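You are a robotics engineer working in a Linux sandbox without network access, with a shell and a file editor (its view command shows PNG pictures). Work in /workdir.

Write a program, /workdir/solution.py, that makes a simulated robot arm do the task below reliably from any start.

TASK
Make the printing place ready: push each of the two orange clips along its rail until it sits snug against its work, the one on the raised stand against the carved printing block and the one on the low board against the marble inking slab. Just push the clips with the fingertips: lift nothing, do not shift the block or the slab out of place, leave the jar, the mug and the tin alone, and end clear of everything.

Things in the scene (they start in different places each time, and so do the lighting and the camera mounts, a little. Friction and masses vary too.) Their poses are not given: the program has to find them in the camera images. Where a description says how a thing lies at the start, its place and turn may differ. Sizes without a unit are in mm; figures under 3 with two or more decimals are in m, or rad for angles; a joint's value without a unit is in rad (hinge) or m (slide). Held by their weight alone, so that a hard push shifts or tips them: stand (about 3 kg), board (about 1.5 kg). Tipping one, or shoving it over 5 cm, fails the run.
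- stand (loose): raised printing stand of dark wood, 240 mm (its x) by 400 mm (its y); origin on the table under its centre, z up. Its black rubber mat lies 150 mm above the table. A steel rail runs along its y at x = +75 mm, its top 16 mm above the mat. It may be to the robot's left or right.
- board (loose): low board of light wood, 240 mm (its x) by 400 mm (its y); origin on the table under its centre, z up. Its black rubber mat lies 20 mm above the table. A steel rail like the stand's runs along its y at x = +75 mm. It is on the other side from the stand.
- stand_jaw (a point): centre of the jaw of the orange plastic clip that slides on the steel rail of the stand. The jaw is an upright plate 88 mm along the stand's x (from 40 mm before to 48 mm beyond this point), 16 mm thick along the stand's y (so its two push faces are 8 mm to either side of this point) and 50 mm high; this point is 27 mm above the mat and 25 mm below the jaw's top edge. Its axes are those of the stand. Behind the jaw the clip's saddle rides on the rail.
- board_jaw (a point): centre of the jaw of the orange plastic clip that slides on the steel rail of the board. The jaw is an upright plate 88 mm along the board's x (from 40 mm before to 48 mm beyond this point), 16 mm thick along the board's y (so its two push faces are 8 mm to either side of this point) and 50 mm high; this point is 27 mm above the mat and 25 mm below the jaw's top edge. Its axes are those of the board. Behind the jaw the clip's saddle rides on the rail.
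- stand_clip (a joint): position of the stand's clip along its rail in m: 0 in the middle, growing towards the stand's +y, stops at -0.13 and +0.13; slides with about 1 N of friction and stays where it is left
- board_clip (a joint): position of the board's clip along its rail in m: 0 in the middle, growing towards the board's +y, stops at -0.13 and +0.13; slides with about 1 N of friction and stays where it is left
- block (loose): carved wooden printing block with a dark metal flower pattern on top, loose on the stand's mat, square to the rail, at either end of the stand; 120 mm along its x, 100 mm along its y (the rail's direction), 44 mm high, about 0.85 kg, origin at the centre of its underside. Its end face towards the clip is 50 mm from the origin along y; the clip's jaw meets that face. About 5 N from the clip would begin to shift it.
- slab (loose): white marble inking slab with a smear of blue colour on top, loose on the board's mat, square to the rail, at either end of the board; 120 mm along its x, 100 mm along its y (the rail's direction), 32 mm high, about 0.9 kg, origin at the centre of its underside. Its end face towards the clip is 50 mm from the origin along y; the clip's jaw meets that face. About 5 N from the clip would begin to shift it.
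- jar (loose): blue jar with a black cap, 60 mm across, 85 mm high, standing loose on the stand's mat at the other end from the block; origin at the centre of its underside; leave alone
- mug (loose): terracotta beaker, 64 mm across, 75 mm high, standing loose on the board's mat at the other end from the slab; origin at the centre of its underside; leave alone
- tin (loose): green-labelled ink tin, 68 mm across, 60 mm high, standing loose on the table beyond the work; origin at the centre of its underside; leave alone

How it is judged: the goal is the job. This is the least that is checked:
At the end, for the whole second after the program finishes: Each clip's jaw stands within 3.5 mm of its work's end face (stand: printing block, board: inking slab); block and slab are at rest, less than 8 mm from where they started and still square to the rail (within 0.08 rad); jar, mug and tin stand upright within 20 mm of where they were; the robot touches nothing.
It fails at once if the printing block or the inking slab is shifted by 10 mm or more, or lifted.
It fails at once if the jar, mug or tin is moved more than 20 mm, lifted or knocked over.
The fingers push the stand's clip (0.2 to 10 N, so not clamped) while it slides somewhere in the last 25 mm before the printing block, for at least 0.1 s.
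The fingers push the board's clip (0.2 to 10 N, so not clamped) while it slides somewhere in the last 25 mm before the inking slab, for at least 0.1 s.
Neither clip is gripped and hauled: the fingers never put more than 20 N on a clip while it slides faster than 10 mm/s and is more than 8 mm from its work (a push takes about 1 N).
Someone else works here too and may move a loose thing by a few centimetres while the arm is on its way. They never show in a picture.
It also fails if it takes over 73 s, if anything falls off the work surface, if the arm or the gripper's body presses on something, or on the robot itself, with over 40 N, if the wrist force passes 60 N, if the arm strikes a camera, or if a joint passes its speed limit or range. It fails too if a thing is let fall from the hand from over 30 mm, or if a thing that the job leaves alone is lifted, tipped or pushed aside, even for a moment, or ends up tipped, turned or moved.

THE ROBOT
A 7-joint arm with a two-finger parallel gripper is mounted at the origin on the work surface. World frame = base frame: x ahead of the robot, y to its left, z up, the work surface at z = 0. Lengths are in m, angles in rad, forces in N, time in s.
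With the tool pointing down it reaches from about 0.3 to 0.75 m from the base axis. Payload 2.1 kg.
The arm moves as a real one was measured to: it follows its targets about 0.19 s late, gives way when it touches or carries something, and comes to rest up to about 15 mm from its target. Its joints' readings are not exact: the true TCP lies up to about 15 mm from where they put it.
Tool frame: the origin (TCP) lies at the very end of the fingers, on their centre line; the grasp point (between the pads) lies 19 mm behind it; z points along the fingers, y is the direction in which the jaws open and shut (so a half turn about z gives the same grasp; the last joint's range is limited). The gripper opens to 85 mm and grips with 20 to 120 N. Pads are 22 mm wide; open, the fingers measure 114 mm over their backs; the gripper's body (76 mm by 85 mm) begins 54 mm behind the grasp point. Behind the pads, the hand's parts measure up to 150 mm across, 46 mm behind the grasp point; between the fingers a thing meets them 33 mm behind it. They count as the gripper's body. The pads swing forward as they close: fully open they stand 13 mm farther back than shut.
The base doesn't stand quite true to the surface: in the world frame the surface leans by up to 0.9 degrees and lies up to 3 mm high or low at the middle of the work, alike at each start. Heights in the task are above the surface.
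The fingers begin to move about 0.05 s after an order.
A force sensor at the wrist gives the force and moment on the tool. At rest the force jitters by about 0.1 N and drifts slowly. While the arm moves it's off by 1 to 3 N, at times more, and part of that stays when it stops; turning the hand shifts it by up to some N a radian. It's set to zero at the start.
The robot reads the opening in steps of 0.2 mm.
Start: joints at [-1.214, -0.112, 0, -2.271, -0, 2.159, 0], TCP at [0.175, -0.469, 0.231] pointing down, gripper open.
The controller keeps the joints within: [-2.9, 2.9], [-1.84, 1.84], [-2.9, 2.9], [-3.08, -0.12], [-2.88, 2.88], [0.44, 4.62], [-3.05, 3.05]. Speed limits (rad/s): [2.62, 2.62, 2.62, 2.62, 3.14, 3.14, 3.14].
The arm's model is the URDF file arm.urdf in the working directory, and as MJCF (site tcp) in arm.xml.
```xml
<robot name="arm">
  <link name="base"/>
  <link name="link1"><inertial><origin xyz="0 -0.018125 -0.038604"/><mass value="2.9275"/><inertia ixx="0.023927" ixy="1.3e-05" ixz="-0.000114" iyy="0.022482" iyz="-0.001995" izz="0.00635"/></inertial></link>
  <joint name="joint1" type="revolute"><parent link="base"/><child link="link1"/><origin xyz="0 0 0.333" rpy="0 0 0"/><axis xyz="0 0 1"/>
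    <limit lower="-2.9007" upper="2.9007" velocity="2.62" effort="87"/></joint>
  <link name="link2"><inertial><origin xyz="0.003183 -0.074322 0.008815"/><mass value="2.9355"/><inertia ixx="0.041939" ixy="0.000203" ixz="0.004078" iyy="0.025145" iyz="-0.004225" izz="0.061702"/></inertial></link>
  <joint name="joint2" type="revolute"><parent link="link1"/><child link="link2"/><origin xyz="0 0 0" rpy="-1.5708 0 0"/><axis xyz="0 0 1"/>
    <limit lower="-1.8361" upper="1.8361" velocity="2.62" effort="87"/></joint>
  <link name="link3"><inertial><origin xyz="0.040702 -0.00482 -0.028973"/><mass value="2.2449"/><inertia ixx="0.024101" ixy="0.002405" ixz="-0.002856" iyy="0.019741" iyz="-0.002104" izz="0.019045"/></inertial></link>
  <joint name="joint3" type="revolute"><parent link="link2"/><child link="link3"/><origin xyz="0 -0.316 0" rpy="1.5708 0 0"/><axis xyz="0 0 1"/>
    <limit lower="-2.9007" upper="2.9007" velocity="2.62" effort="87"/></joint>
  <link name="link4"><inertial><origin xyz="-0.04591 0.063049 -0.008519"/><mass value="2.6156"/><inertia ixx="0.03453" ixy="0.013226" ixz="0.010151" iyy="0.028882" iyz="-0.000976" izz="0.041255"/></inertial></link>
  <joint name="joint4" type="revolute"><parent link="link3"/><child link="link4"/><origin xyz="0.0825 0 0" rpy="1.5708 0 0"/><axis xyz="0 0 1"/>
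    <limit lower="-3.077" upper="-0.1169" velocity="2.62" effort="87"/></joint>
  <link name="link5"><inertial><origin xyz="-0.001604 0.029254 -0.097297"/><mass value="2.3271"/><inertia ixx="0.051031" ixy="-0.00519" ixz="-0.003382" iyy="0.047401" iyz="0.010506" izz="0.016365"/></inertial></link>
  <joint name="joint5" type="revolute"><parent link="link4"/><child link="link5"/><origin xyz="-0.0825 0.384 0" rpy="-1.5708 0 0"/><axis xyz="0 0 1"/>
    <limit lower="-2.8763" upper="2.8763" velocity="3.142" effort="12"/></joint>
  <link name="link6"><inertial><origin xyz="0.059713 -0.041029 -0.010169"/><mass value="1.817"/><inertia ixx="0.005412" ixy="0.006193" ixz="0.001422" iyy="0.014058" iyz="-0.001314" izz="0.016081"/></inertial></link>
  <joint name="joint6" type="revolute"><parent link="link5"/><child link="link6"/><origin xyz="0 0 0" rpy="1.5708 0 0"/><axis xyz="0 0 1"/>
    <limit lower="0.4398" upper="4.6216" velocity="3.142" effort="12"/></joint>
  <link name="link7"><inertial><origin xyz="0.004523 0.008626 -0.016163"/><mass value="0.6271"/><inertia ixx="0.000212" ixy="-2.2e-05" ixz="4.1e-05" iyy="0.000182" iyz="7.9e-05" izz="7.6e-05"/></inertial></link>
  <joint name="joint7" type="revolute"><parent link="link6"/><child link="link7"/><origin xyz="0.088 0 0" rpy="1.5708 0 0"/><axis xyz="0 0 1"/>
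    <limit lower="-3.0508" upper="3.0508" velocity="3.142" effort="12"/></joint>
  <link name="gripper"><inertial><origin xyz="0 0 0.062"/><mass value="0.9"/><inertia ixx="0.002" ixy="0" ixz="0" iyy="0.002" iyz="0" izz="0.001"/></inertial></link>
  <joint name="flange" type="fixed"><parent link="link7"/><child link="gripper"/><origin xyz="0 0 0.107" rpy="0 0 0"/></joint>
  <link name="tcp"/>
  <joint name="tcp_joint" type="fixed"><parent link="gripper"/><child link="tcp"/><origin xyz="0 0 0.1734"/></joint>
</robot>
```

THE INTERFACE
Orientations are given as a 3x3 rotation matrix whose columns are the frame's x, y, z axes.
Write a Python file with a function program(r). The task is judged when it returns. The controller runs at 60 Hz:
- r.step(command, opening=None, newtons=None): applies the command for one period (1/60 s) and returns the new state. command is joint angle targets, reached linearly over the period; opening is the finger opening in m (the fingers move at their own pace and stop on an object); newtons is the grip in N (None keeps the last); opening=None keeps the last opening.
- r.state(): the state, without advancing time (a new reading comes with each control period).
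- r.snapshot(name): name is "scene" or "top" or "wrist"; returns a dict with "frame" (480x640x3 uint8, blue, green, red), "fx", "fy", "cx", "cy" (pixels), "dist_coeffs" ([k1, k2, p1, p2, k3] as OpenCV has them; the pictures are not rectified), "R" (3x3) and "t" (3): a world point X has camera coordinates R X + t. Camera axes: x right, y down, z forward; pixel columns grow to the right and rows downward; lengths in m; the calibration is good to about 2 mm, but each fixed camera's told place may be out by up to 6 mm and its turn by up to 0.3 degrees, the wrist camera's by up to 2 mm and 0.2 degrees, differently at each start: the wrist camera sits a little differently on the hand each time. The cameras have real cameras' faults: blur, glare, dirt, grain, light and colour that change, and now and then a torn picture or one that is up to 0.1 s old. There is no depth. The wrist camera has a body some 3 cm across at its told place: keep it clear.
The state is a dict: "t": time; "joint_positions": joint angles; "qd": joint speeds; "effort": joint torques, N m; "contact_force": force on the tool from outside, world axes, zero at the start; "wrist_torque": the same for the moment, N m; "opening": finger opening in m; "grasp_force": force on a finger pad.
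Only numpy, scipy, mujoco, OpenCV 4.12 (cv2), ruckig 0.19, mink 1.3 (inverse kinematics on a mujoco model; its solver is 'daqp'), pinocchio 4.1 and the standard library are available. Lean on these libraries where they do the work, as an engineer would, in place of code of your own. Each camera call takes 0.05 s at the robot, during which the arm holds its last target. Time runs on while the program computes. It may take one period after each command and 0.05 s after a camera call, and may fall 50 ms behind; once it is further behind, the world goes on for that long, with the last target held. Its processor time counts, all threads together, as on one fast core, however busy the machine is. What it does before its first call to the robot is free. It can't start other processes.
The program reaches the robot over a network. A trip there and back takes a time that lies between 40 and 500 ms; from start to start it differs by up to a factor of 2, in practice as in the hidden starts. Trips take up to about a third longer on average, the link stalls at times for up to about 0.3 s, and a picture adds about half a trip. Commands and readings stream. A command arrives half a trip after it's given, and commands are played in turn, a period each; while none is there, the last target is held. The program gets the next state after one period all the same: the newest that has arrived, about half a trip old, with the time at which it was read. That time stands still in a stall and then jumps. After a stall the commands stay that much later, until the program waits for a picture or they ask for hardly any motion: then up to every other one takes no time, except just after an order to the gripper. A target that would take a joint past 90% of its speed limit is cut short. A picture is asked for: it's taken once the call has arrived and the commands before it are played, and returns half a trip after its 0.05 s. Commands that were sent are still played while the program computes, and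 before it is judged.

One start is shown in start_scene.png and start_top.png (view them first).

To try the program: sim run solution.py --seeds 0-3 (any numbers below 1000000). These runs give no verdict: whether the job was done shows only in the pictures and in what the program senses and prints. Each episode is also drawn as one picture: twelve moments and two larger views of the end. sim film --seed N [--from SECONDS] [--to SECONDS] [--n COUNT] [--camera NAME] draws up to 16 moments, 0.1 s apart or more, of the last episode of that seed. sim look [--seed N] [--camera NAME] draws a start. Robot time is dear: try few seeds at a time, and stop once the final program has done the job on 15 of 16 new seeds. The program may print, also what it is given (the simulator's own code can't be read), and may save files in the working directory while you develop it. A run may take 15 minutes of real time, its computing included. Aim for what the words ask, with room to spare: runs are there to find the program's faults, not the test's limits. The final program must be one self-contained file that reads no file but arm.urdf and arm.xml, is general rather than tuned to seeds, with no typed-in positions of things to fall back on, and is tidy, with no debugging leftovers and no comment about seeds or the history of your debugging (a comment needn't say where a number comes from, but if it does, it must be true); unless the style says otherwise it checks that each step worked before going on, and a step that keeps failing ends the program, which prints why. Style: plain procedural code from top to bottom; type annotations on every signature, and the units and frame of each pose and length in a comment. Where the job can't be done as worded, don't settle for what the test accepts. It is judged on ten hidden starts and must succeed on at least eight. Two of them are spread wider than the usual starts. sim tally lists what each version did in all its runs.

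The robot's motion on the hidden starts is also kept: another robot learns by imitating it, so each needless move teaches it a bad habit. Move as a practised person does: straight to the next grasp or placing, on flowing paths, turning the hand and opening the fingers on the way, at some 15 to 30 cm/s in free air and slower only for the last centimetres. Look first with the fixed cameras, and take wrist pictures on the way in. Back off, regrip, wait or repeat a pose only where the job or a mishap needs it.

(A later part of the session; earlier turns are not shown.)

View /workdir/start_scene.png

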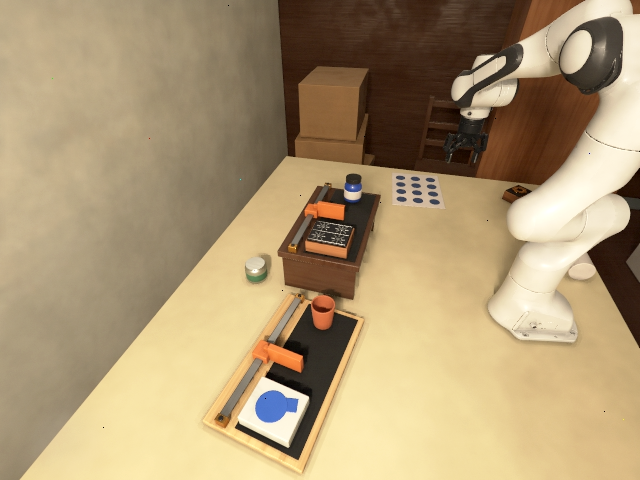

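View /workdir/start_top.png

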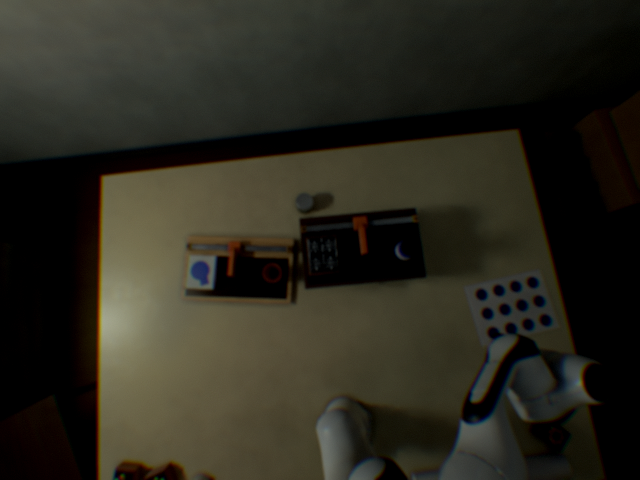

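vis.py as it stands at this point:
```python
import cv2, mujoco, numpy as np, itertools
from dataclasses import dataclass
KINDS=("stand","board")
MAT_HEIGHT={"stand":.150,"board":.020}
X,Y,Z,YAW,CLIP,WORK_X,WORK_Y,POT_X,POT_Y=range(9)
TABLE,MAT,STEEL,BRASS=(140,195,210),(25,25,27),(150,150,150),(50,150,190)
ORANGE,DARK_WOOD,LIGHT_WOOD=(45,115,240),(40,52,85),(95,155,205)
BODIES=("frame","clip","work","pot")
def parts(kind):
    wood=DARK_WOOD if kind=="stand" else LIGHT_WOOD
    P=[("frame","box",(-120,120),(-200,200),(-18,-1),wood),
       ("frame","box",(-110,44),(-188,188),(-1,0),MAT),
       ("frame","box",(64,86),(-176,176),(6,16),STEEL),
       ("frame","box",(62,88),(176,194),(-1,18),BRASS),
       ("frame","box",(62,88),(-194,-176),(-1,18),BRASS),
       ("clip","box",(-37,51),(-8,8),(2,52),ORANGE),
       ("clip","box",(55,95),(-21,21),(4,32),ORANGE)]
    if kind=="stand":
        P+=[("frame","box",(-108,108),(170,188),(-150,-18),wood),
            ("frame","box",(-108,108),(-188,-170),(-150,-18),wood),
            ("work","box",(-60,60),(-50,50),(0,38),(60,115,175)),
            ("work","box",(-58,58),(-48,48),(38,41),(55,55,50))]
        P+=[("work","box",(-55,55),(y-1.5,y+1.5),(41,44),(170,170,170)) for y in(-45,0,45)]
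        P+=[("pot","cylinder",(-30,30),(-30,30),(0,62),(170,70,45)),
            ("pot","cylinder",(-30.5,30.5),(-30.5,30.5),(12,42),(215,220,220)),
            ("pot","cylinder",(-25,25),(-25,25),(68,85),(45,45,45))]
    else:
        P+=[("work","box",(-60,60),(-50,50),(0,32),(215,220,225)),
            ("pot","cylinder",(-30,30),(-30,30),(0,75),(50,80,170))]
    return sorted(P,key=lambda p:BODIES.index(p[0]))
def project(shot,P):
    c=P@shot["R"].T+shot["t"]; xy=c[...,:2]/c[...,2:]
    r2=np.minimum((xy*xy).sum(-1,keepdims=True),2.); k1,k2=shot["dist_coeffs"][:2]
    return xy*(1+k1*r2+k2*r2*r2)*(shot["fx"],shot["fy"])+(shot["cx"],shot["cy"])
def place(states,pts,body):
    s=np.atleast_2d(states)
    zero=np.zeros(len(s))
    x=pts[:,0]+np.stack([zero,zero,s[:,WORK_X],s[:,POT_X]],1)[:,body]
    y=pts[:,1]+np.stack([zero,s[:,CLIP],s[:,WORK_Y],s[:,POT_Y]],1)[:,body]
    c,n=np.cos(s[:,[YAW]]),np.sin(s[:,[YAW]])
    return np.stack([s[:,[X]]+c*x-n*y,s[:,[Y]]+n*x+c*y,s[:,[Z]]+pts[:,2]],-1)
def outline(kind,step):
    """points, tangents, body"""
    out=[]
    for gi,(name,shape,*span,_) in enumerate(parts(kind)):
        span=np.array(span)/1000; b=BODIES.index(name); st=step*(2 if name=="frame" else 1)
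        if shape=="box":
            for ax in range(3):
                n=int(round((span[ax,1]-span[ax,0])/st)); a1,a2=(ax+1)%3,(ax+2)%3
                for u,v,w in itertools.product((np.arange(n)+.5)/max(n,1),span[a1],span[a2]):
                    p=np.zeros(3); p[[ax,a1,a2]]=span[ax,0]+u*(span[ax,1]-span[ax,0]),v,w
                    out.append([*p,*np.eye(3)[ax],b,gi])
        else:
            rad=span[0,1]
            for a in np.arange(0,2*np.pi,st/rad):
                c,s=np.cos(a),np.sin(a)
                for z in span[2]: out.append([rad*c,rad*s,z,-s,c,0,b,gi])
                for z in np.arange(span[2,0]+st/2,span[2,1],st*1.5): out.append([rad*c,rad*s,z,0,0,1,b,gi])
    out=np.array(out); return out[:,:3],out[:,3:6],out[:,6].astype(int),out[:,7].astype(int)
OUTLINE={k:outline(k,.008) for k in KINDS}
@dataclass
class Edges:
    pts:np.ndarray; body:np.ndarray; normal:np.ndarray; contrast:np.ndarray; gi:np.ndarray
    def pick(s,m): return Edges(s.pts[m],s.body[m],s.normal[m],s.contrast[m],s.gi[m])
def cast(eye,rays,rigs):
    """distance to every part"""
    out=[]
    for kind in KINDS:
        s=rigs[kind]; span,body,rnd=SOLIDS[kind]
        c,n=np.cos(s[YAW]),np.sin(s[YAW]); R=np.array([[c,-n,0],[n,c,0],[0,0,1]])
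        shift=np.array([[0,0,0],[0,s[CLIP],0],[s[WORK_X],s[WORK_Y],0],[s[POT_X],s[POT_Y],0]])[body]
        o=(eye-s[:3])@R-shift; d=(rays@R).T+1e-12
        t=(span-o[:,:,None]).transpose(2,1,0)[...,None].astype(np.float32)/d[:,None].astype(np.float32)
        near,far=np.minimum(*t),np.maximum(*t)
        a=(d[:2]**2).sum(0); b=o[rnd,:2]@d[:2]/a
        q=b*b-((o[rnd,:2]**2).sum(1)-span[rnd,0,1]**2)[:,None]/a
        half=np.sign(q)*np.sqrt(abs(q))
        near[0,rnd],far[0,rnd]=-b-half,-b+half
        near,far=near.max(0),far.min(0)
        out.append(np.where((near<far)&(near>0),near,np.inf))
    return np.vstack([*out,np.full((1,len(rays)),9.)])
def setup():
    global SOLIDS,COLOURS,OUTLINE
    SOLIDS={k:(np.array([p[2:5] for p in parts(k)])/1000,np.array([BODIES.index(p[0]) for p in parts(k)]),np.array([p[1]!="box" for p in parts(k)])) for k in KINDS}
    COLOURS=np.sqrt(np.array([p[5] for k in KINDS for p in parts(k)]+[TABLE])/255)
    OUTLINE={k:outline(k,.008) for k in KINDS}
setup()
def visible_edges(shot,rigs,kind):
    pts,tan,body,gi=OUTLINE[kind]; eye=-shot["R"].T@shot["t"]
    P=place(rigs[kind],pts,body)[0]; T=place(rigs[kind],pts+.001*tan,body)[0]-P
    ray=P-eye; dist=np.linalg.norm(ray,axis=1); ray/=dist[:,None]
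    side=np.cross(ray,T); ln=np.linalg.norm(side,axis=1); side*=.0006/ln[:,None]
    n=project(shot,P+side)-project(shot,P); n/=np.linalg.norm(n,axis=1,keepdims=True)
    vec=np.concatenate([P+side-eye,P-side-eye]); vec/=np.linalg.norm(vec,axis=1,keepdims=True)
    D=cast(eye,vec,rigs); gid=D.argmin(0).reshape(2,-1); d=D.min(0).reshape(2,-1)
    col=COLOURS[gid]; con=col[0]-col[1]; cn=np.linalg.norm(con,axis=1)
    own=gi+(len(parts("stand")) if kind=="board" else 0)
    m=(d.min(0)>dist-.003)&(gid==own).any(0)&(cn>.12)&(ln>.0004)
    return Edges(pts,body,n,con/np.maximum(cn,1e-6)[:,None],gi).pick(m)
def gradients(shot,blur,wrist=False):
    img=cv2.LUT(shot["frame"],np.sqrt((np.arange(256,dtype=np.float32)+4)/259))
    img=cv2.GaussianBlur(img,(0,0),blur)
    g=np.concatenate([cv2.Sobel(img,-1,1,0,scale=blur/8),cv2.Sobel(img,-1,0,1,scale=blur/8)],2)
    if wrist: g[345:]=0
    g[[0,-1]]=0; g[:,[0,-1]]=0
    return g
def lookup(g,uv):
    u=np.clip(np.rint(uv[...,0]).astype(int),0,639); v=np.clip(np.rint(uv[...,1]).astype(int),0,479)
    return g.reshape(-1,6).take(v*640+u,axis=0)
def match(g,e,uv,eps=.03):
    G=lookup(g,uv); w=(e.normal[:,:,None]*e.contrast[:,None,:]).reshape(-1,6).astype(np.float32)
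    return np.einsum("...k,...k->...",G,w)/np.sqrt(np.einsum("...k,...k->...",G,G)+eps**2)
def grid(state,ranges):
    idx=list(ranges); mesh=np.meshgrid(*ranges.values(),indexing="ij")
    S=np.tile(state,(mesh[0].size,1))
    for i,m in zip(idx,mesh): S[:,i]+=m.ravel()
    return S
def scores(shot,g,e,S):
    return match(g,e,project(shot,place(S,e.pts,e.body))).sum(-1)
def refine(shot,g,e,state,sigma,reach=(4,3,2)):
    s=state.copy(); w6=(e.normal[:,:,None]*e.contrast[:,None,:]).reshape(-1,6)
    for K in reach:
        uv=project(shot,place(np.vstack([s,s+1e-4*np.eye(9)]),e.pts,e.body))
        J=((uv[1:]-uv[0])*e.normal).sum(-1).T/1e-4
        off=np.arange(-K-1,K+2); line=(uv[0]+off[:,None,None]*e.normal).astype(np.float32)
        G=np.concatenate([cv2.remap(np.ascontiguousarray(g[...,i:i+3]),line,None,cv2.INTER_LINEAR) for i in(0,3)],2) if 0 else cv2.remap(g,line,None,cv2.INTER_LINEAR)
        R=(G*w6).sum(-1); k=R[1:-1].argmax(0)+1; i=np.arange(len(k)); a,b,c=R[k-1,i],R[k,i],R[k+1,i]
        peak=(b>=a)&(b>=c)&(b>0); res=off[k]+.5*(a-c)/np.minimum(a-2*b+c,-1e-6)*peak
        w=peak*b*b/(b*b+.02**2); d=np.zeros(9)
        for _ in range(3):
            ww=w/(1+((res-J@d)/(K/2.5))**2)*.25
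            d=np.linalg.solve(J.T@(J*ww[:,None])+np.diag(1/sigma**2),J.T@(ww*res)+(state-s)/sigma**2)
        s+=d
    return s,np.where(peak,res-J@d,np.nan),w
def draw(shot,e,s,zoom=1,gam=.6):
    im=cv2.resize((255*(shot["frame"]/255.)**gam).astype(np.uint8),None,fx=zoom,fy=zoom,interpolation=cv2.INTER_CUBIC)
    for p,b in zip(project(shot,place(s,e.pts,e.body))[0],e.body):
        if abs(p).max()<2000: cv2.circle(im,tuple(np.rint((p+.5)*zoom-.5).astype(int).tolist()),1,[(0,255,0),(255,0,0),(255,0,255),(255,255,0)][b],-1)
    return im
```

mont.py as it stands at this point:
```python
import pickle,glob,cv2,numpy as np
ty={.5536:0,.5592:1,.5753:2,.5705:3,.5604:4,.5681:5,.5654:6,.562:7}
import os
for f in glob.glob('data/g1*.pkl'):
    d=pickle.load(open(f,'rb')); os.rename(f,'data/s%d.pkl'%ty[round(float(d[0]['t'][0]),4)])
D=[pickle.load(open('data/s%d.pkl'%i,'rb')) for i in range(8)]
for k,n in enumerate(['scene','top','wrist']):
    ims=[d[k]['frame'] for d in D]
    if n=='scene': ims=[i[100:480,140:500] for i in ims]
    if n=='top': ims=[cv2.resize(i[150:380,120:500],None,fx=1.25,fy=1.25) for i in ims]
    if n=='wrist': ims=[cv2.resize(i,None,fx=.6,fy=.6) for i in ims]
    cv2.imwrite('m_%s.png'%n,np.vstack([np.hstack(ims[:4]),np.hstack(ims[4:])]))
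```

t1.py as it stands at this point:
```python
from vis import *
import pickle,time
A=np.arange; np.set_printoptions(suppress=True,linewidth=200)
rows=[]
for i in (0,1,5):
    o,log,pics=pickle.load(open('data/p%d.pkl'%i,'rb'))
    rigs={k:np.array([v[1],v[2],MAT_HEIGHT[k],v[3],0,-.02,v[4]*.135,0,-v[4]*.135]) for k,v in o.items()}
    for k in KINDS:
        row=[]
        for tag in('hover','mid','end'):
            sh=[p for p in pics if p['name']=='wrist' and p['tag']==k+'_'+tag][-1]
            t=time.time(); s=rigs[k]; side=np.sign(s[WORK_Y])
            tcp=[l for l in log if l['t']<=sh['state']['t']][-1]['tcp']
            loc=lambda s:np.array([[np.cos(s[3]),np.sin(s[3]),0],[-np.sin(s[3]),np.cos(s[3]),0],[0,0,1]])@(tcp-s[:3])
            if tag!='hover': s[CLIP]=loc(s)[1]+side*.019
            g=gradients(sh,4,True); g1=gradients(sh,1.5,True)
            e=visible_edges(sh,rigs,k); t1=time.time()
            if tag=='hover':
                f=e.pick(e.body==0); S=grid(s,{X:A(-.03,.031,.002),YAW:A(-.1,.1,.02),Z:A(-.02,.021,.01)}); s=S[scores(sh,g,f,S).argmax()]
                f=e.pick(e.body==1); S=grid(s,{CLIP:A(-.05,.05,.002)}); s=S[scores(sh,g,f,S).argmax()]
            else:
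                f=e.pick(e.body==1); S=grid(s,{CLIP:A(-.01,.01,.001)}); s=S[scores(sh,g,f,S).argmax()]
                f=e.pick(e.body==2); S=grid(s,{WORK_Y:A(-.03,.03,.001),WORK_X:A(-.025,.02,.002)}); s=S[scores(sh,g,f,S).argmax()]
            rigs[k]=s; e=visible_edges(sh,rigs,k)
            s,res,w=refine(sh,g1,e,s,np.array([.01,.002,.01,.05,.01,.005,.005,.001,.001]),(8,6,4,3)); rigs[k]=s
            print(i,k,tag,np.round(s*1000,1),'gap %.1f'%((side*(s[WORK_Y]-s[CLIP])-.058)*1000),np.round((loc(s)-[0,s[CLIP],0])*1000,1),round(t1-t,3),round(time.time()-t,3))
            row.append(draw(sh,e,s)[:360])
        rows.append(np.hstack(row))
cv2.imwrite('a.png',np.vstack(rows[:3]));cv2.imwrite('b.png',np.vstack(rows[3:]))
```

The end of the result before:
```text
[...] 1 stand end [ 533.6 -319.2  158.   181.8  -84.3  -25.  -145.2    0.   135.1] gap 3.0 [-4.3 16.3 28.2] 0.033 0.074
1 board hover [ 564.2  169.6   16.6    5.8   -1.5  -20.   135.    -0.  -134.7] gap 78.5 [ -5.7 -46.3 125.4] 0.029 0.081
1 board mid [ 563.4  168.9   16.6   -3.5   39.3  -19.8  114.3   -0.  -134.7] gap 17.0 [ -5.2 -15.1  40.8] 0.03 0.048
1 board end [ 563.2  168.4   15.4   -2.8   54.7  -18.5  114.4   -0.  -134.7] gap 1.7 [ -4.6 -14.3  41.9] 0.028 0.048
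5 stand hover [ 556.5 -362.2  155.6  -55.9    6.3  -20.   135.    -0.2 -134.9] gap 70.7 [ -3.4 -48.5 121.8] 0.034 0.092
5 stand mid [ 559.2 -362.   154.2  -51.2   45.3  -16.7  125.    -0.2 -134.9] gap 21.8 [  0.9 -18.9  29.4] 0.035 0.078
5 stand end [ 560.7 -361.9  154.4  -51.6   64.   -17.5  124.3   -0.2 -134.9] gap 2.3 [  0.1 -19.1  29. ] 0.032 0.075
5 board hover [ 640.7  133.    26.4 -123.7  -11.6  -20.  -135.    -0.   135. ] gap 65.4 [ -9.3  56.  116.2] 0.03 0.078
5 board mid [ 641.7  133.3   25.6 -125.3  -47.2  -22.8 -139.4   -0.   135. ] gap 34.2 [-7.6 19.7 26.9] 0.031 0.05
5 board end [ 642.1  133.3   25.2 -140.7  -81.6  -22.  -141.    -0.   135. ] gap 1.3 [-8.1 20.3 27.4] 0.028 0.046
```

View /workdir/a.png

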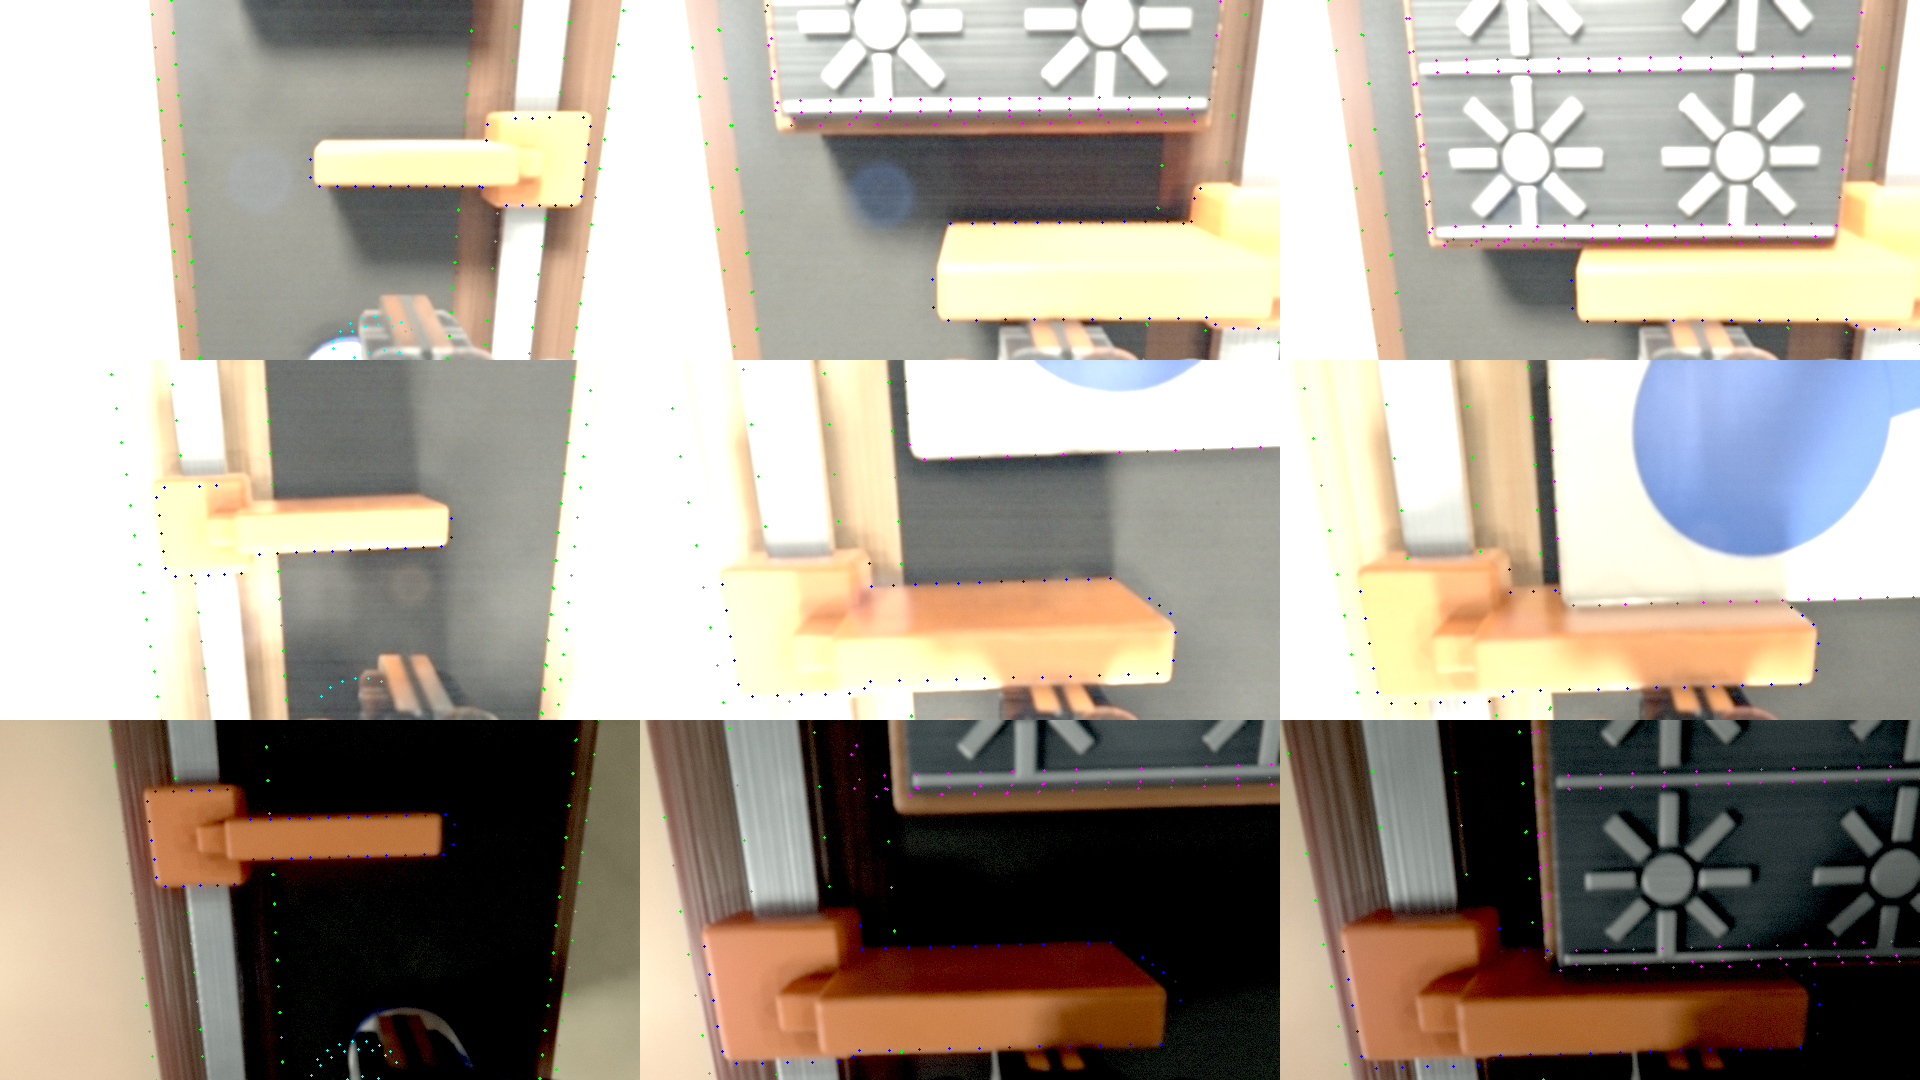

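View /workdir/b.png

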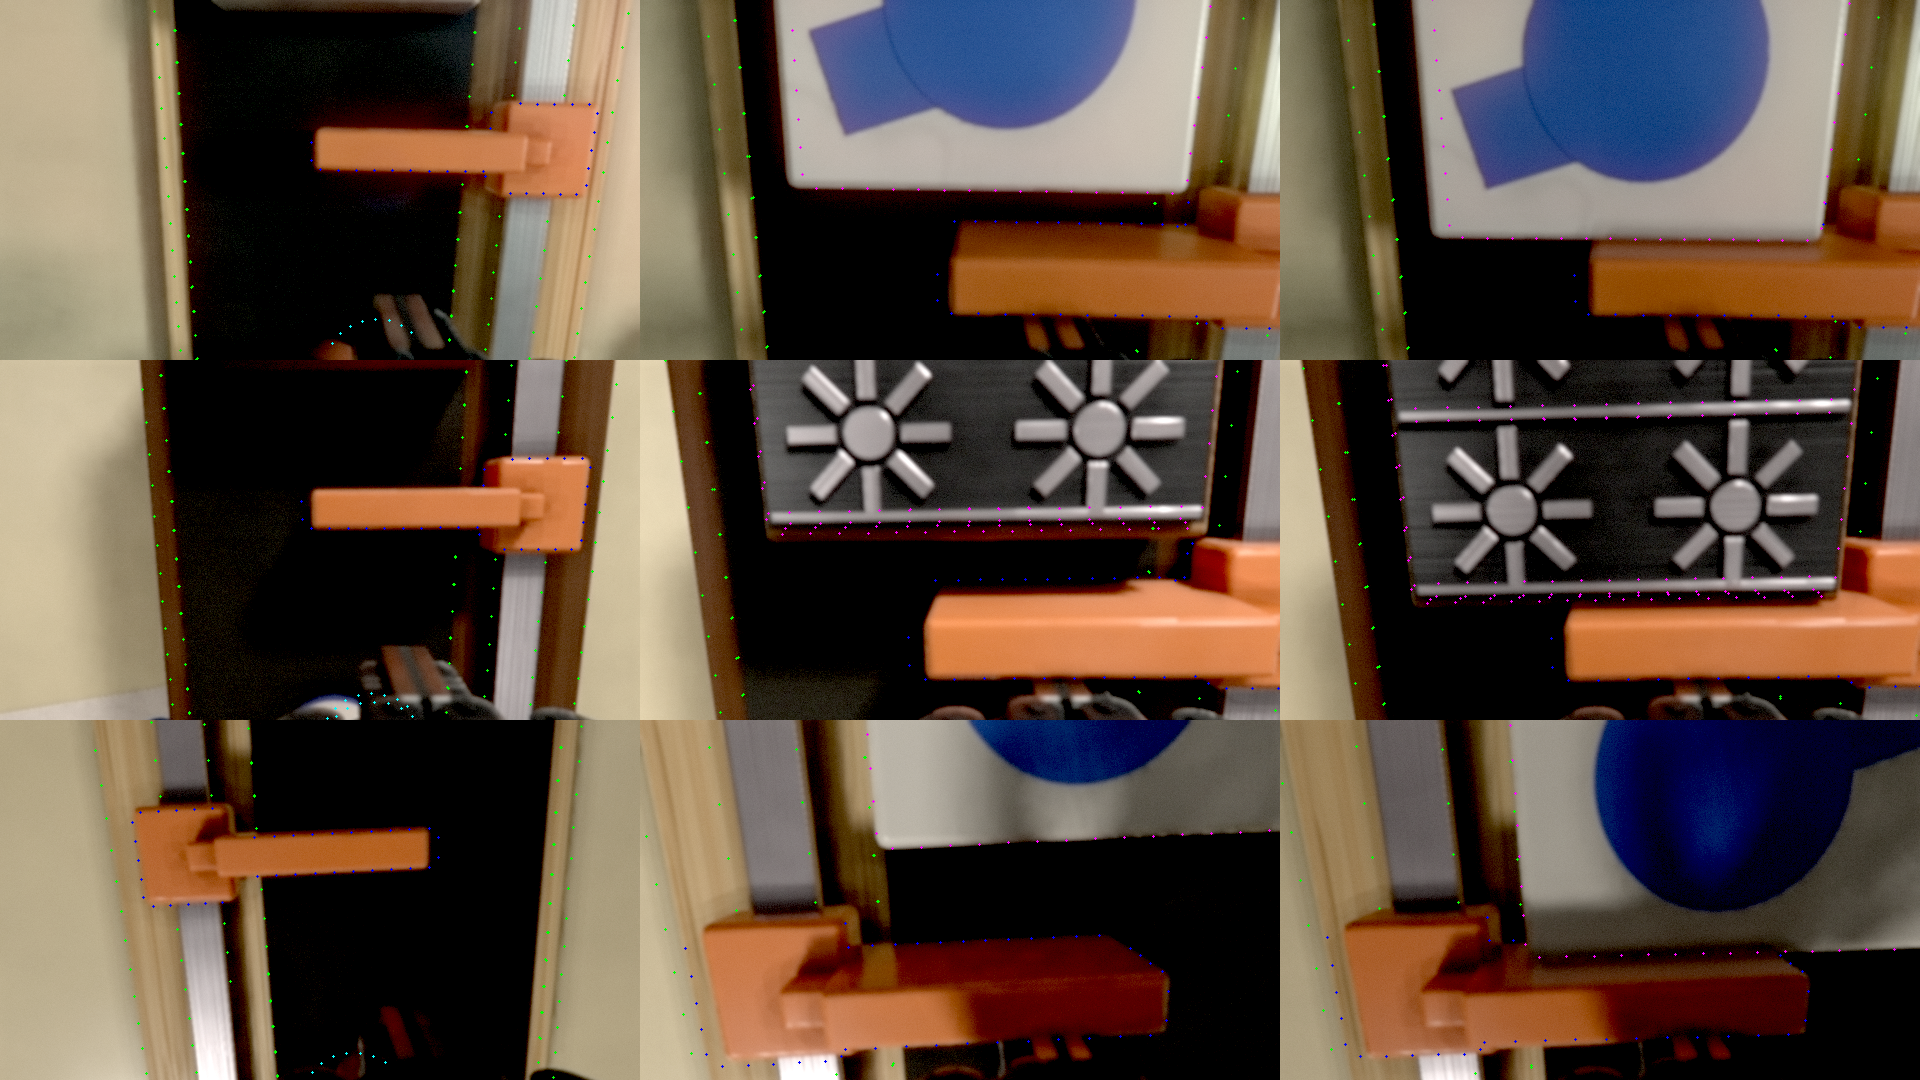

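```bash
cd /workdir; python - <<'E'
s=open('vis.py').read()
s=s.replace("m=(d.min(0)>dist-.003)&(gid==own).any(0)&","m=((d>dist-.003)|(gid==own)).all(0)&(gid==own).any(0)&")
s=s.replace('(-37,51),(-8','(-34,54),(-8').replace('(55,95),(-21,21),(4,32)','(54,96),(-22,22),(4,32)').replace('(-110,44),(-188','(-108,44),(-188').replace('(64,86),(-176','(63,87),(-176')
s=s.replace('(-55,55),(y-1.5,y+1.5),(41,44),(170,170,170)) for y in(-45,0,45)','(-56,56),(y-1.5,y+1.5),(41,44),(170,170,170)) for y in(-46,0,46)')
open('vis.py','w').write(s)
E
cat > t2.py <<'E'
from vis import *
import vis,pickle,time,coarse
A=np.arange; np.set_printoptions(suppress=True,linewidth=200)
fits=[]; ims=[]
SIDE={0:(1,-1),1:(-1,1),2:(-1,-1),3:(1,1),4:(-1,-1),5:(1,-1),6:(-1,-1),7:(1,1)}
def best(sh,g,e,s,ranges):
    S=grid(s,ranges); return S[scores(sh,g,e,S).argmax()]
for i in range(8):
    d=pickle.load(open('data/s%d.pkl'%i,'rb')); o=coarse.coarse(d[1])
    rigs={k:np.array([v[1],v[2],MAT_HEIGHT[k],v[3],0,-.02,sd*.135,0,-sd*.135]) for (k,v),sd in zip(o.items(),SIDE[i])}
    for sh in (d[1],d[0]):
      g=gradients(sh,1.3); g1=gradients(sh,.8)
      for k in KINDS:
        s=rigs[k]; e=visible_edges(sh,rigs,k)
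        s=best(sh,g,e.pick(e.body==0),s,{X:A(-.018,.019,.003),Y:A(-.018,.019,.003),YAW:A(-.08,.081,.02)})
        s=best(sh,g,e.pick(e.body==1),s,{CLIP:A(-.04,.04,.002)})
        s=best(sh,g,e.pick(e.body==2),s,{WORK_X:A(-.02,.021,.002),WORK_Y:A(-.03,.03,.002)})
        s=best(sh,g,e.pick(e.body==3),s,{POT_X:A(-.03,.031,.003),POT_Y:A(-.03,.03,.003)})
        rigs[k]=s; e=visible_edges(sh,rigs,k)
        s,res,w=refine(sh,g1,e,s,np.array([.01,.01,.003,.05,.01,.005,.005,.005,.005]),(3,2,2)); rigs[k]=s
        print(i,sh['name'],k,np.round(s*1000,1),[round(float(scores(sh,g,e.pick(e.body==b),s)[0]/max(1,(e.body==b).sum())),2) for b in range(4)])
        if sh['name']=='scene':
            fits.append((sh,k,dict(rigs),.8))
            c=project(sh,s[:3]).astype(int)*3; im=draw(sh,e,s,3,.8); ims.append(im[c[1]-280:c[1]+280,c[0]-240:c[0]+240])
cv2.imwrite('a.png',np.vstack([np.hstack(ims[j:j+4]) for j in(0,4,8)]))
pickle.dump(fits,open('data/fits_scene.pkl','wb'))
E
python t2.py; sed -i "s/^rows=\[\]/rows=[];fits=[]/; s/^            row.append(draw/            fits.append((sh,k,{a:b.copy() for a,b in rigs.items()},1.5)); row.append(draw/" t1.py; echo "pickle.dump(fits,open('data/fits_wrist.pkl','wb'))" >> t1.py; cp a.png c.png; python t1.py
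```

View /workdir/c.png

```text
0 top stand [ 534.9  245.9  147.4 -163.2    2.6   -0.3  138.8  -12.4 -138.8] [0.75, 0.82, 0.26, 0.27]
0 top board [ 553.3 -205.3   19.3   83.4   22.1  -26.9 -125.9  -21.4  138.4] [0.64, 0.69, 0.94, 0.81]
0 scene stand [ 524.5  244.1  145.7 -161.8   -7.2  -13.9  132.3  -12.6 -144.5] [0.72, 0.7, 0.31, 0.63]
0 scene board [ 543.2 -204.4   18.    80.    16.1  -27.6 -139.9  -27.1  143.1] [0.69, 0.71, 0.79, 0.52]
1 top stand [ 531.9 -327.2  148.2  153.8    8.1   -2.6 -128.7  -25.   135.3] [0.8, 0.85, 0.29, 0.46]
1 top board [ 551.1  178.    18.9  -33.     6.6  -19.7  116.1  -24.4 -128.4] [0.64, 0.62, 0.94, 0.74]
1 scene stand [ 536.1 -330.5  145.9  155.5    1.    22.6 -132.1  -25.8  125.1] [0.73, 0.63, 0.27, 0.75]
1 scene board [ 558.1  171.7   14.2  -30.3    1.2  -21.7  113.4  -27.  -136.9] [0.63, 0.69, 0.94, 0.72]
2 top stand [ 460.7  322.   147.5 -130.3   26.1    0.1 -121.9  -18.6  130.9] [0.89, 0.82, 0.17, 0.39]
2 top board [ 497.3 -139.1   19.2 -145.6    0.   -26.8 -130.9  -21.3  144.3] [0.55, 0.72, 0.93, 0.92]
2 scene stand [ 451.9  325.5  142.3 -137.7   18.5   -2.6 -126.   -19.   127.9] [0.81, 0.83, 0.4, 0.66]
2 scene board [ 487.5 -124.5   17.5 -151.7   -4.1  -19.3 -141.8  -20.3  134.5] [0.65, 0.74, 0.76, 0.7]
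3 top stand [ 481.  -346.8  147.6   24.9    2.7    0.6  121.7  -21.6 -127.4] [0.85, 0.87, 0.2, 0.49]
3 top board [ 482.2  125.6   18.3 -127.3    1.1  -20.5  118.4  -17.4 -128.6] [0.68, 0.72, 0.92, 0.49]
3 scene stand [ 481.8 -341.7  148.6   30.1    0.6   -0.8  117.6  -21.7 -139.3] [0.77, 0.79, 0.3, 0.6]
3 scene board [ 482.1  129.1   16.3 -113.    -2.6  -16.   118.   -16.2 -139.6] [0.55, 0.78, 0.93, 0.69]
4 top stand [ 595.3  273.2  148.3 -150.     5.5  -20.1 -120.7  -20.4  137.5] [0.82, 0.77, 0.14, 0.35]
4 top board [ 561.5 -215.5   18.8 -108.2    1.3  -28.6 -122.5  -19.5  142.7] [0.65, 0.7, 0.94, 0.91]
4 scene stand [ 598.3  276.9  146.1 -139.7   -2.2  -20.1 -128.8  -19.9  135.8] [0.72, 0.63, 0.58, 0.71]
4 scene board [ 566.9 -217.4   18.  -108.2    0.1  -23.4 -132.8  -22.7  142.9] [0.72, 0.65, 0.84, 0.62]
5 top stand [ 552.6 -362.8  147.7  -77.5   10.8  -15.5  126.2  -20.1 -122.4] [0.74, 0.84, 0.25, 0.46]
5 top board [ 626.4  119.8   19.8 -152.2    8.1  -15.6 -120.9  -10.5  146.8] [0.59, 0.71, 0.94, 0.61]
5 scene stand [ 560.1 -369.2  148.4  -68.2   12.4  -12.9  124.1  -20.3 -133.6] [0.64, 0.48, 0.5, 0.69]
5 scene board [ 634.2  134.    17.3 -149.6  -11.3  -15.4 -141.2  -15.6  119.6] [0.58, 0.75, 0.85, 0.65]
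6 top stand [ 518.2  189.8  148.9  -36.4    3.5  -29.8 -120.8  -25.6  110.5] [0.83, 0.84, 0.1, 0.5]
6 top board [ 569.  -285.6   19.7  -43.6  -12.7  -19.  -126.3  -18.1  115.4] [0.62, 0.6, 0.92, 0.94]
6 scene stand [ 527.   189.6  147.4  -37.9   -0.3  -31.5 -125.5  -25.6  110.9] [0.79, 0.89, 0.46, 0.69]
6 scene board [ 576.7 -275.5   19.4  -47.5  -23.8  -15.5 -144.   -21.2  107. ] [0.64, 0.62, 0.81, 0.75]
7 top stand [ 528.8 -284.4  148.1  -86.5   -0.1  -20.1  120.6  -26.  -128.4] [0.88, 0.86, 0.26, 0.49]
7 top board [ 561.   193.1   19.2   96.9    6.2  -22.4  144.1  -12.7 -111.4] [0.7, 0.69, 0.86, 0.88]
7 scene stand [ 524.1 -282.1  148.3  -92.4    1.5  -19.5  117.2  -25.9 -137. ] [0.76, 0.5, 0.48, 0.82]
7 scene board [ 559.   202.3   16.4  103.9   -4.3  -21.2  136.7  -16.8 -125.4] [0.54, 0.77, 0.91, 0.81]
0 stand hover [ 537.6  243.4  150.5 -140.6   -6.2  -20.   135.    -0.1 -135.1] gap 83.2 [ -4.7 -39.2 126.5] 0.046 0.114
0 stand mid [ 538.6  243.3  152.2 -140.8   43.9  -18.7  139.4   -0.1 -135.1] gap 37.5 [ -3.6 -16.9  33. ] 0.032 0.079
0 stand end [ 538.3  242.9  149.6 -139.7   76.6  -17.7  137.7   -0.1 -135.1] gap 3.1 [ -2.8 -15.7  35.6] 0.033 0.079
0 board hover [ 554.3 -193.1   23.4  102.5    6.3  -20.  -135.     0.   135.2] gap 83.3 [ -2.3  41.4 118.6] 0.028 0.081
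0 board mid [ 552.4 -193.    26.4  104.3  -40.8   -4.3 -143.5    0.   135.2] gap 44.7 [-1.4 16.5 30.6] 0.027 0.045
0 board end [ 550.2 -192.9   24.6  111.7  -85.3  -25.4 -115.2    0.   135.2] gap -28.1 [-1.3 17.1 32.9] 0.026 0.041
1 stand hover [ 534.7 -319.5  160.1  179.7  -12.4  -20.  -135.    -0.1  135. ] gap 64.6 [ -3.   61.4 117.2] 0.033 0.08
1 stand mid [ 534.5 -318.6  155.8  198.1  -40.4  -25.4 -142.5   -0.1  135. ] gap 44.0 [-3.9 15.8 29.8] 0.024 0.058
1 stand end [ 534.6 -319.4  154.5  183.   -82.1  -25.7 -145.1   -0.1  135. ] gap 4.9 [-5.4 14.5 31.7] 0.025 0.056
1 board hover [ 564.9  168.8   13.1    8.    -1.1  -20.   135.    -0.1 -135. ] gap 78.1 [ -6.4 -45.8 128.9] 0.021 0.057
1 board mid [ 564.4  168.9   14.7   -1.5   38.7  -26.1  114.1   -0.1 -135. ] gap 17.4 [ -6.2 -14.4  42.6] 0.021 0.035
1 board end [ 565.1  169.3   14.4    1.8   53.3  -19.4  113.3   -0.1 -135. ] gap 2.0 [ -6.3 -13.9  42.8] 0.021 0.034
5 stand hover [ 555.5 -362.2  156.7  -60.2    6.2  -20.   135.    -0.2 -134.9] gap 70.8 [ -2.1 -48.4 120.7] 0.025 0.067
5 stand mid [ 557.9 -363.6  154.   -52.2   47.   -15.5  127.7   -0.2 -134.9] gap 22.7 [  2.1 -18.9  29.6] 0.026 0.058
5 stand end [ 558.  -365.2  152.3  -49.9   66.7  -14.   128.1   -0.2 -134.9] gap 3.4 [  2.7 -18.4  31.1] 0.024 0.058
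5 board hover [ 641.   131.7   21.4 -132.8  -10.2  -20.  -135.     0.   135. ] gap 66.8 [-10.2  55.7 121.2] 0.02 0.06
5 board mid [ 637.5  132.    22.8 -129.7  -44.8  -10.5 -137.6    0.   135. ] gap 34.8 [-3.6 19.  29.7] 0.021 0.037
5 board end [ 637.   131.7   22.  -135.3  -77.9  -17.3 -140.8    0.   135. ] gap 4.9 [-3.5 18.9 30.6] 0.021 0.037
```

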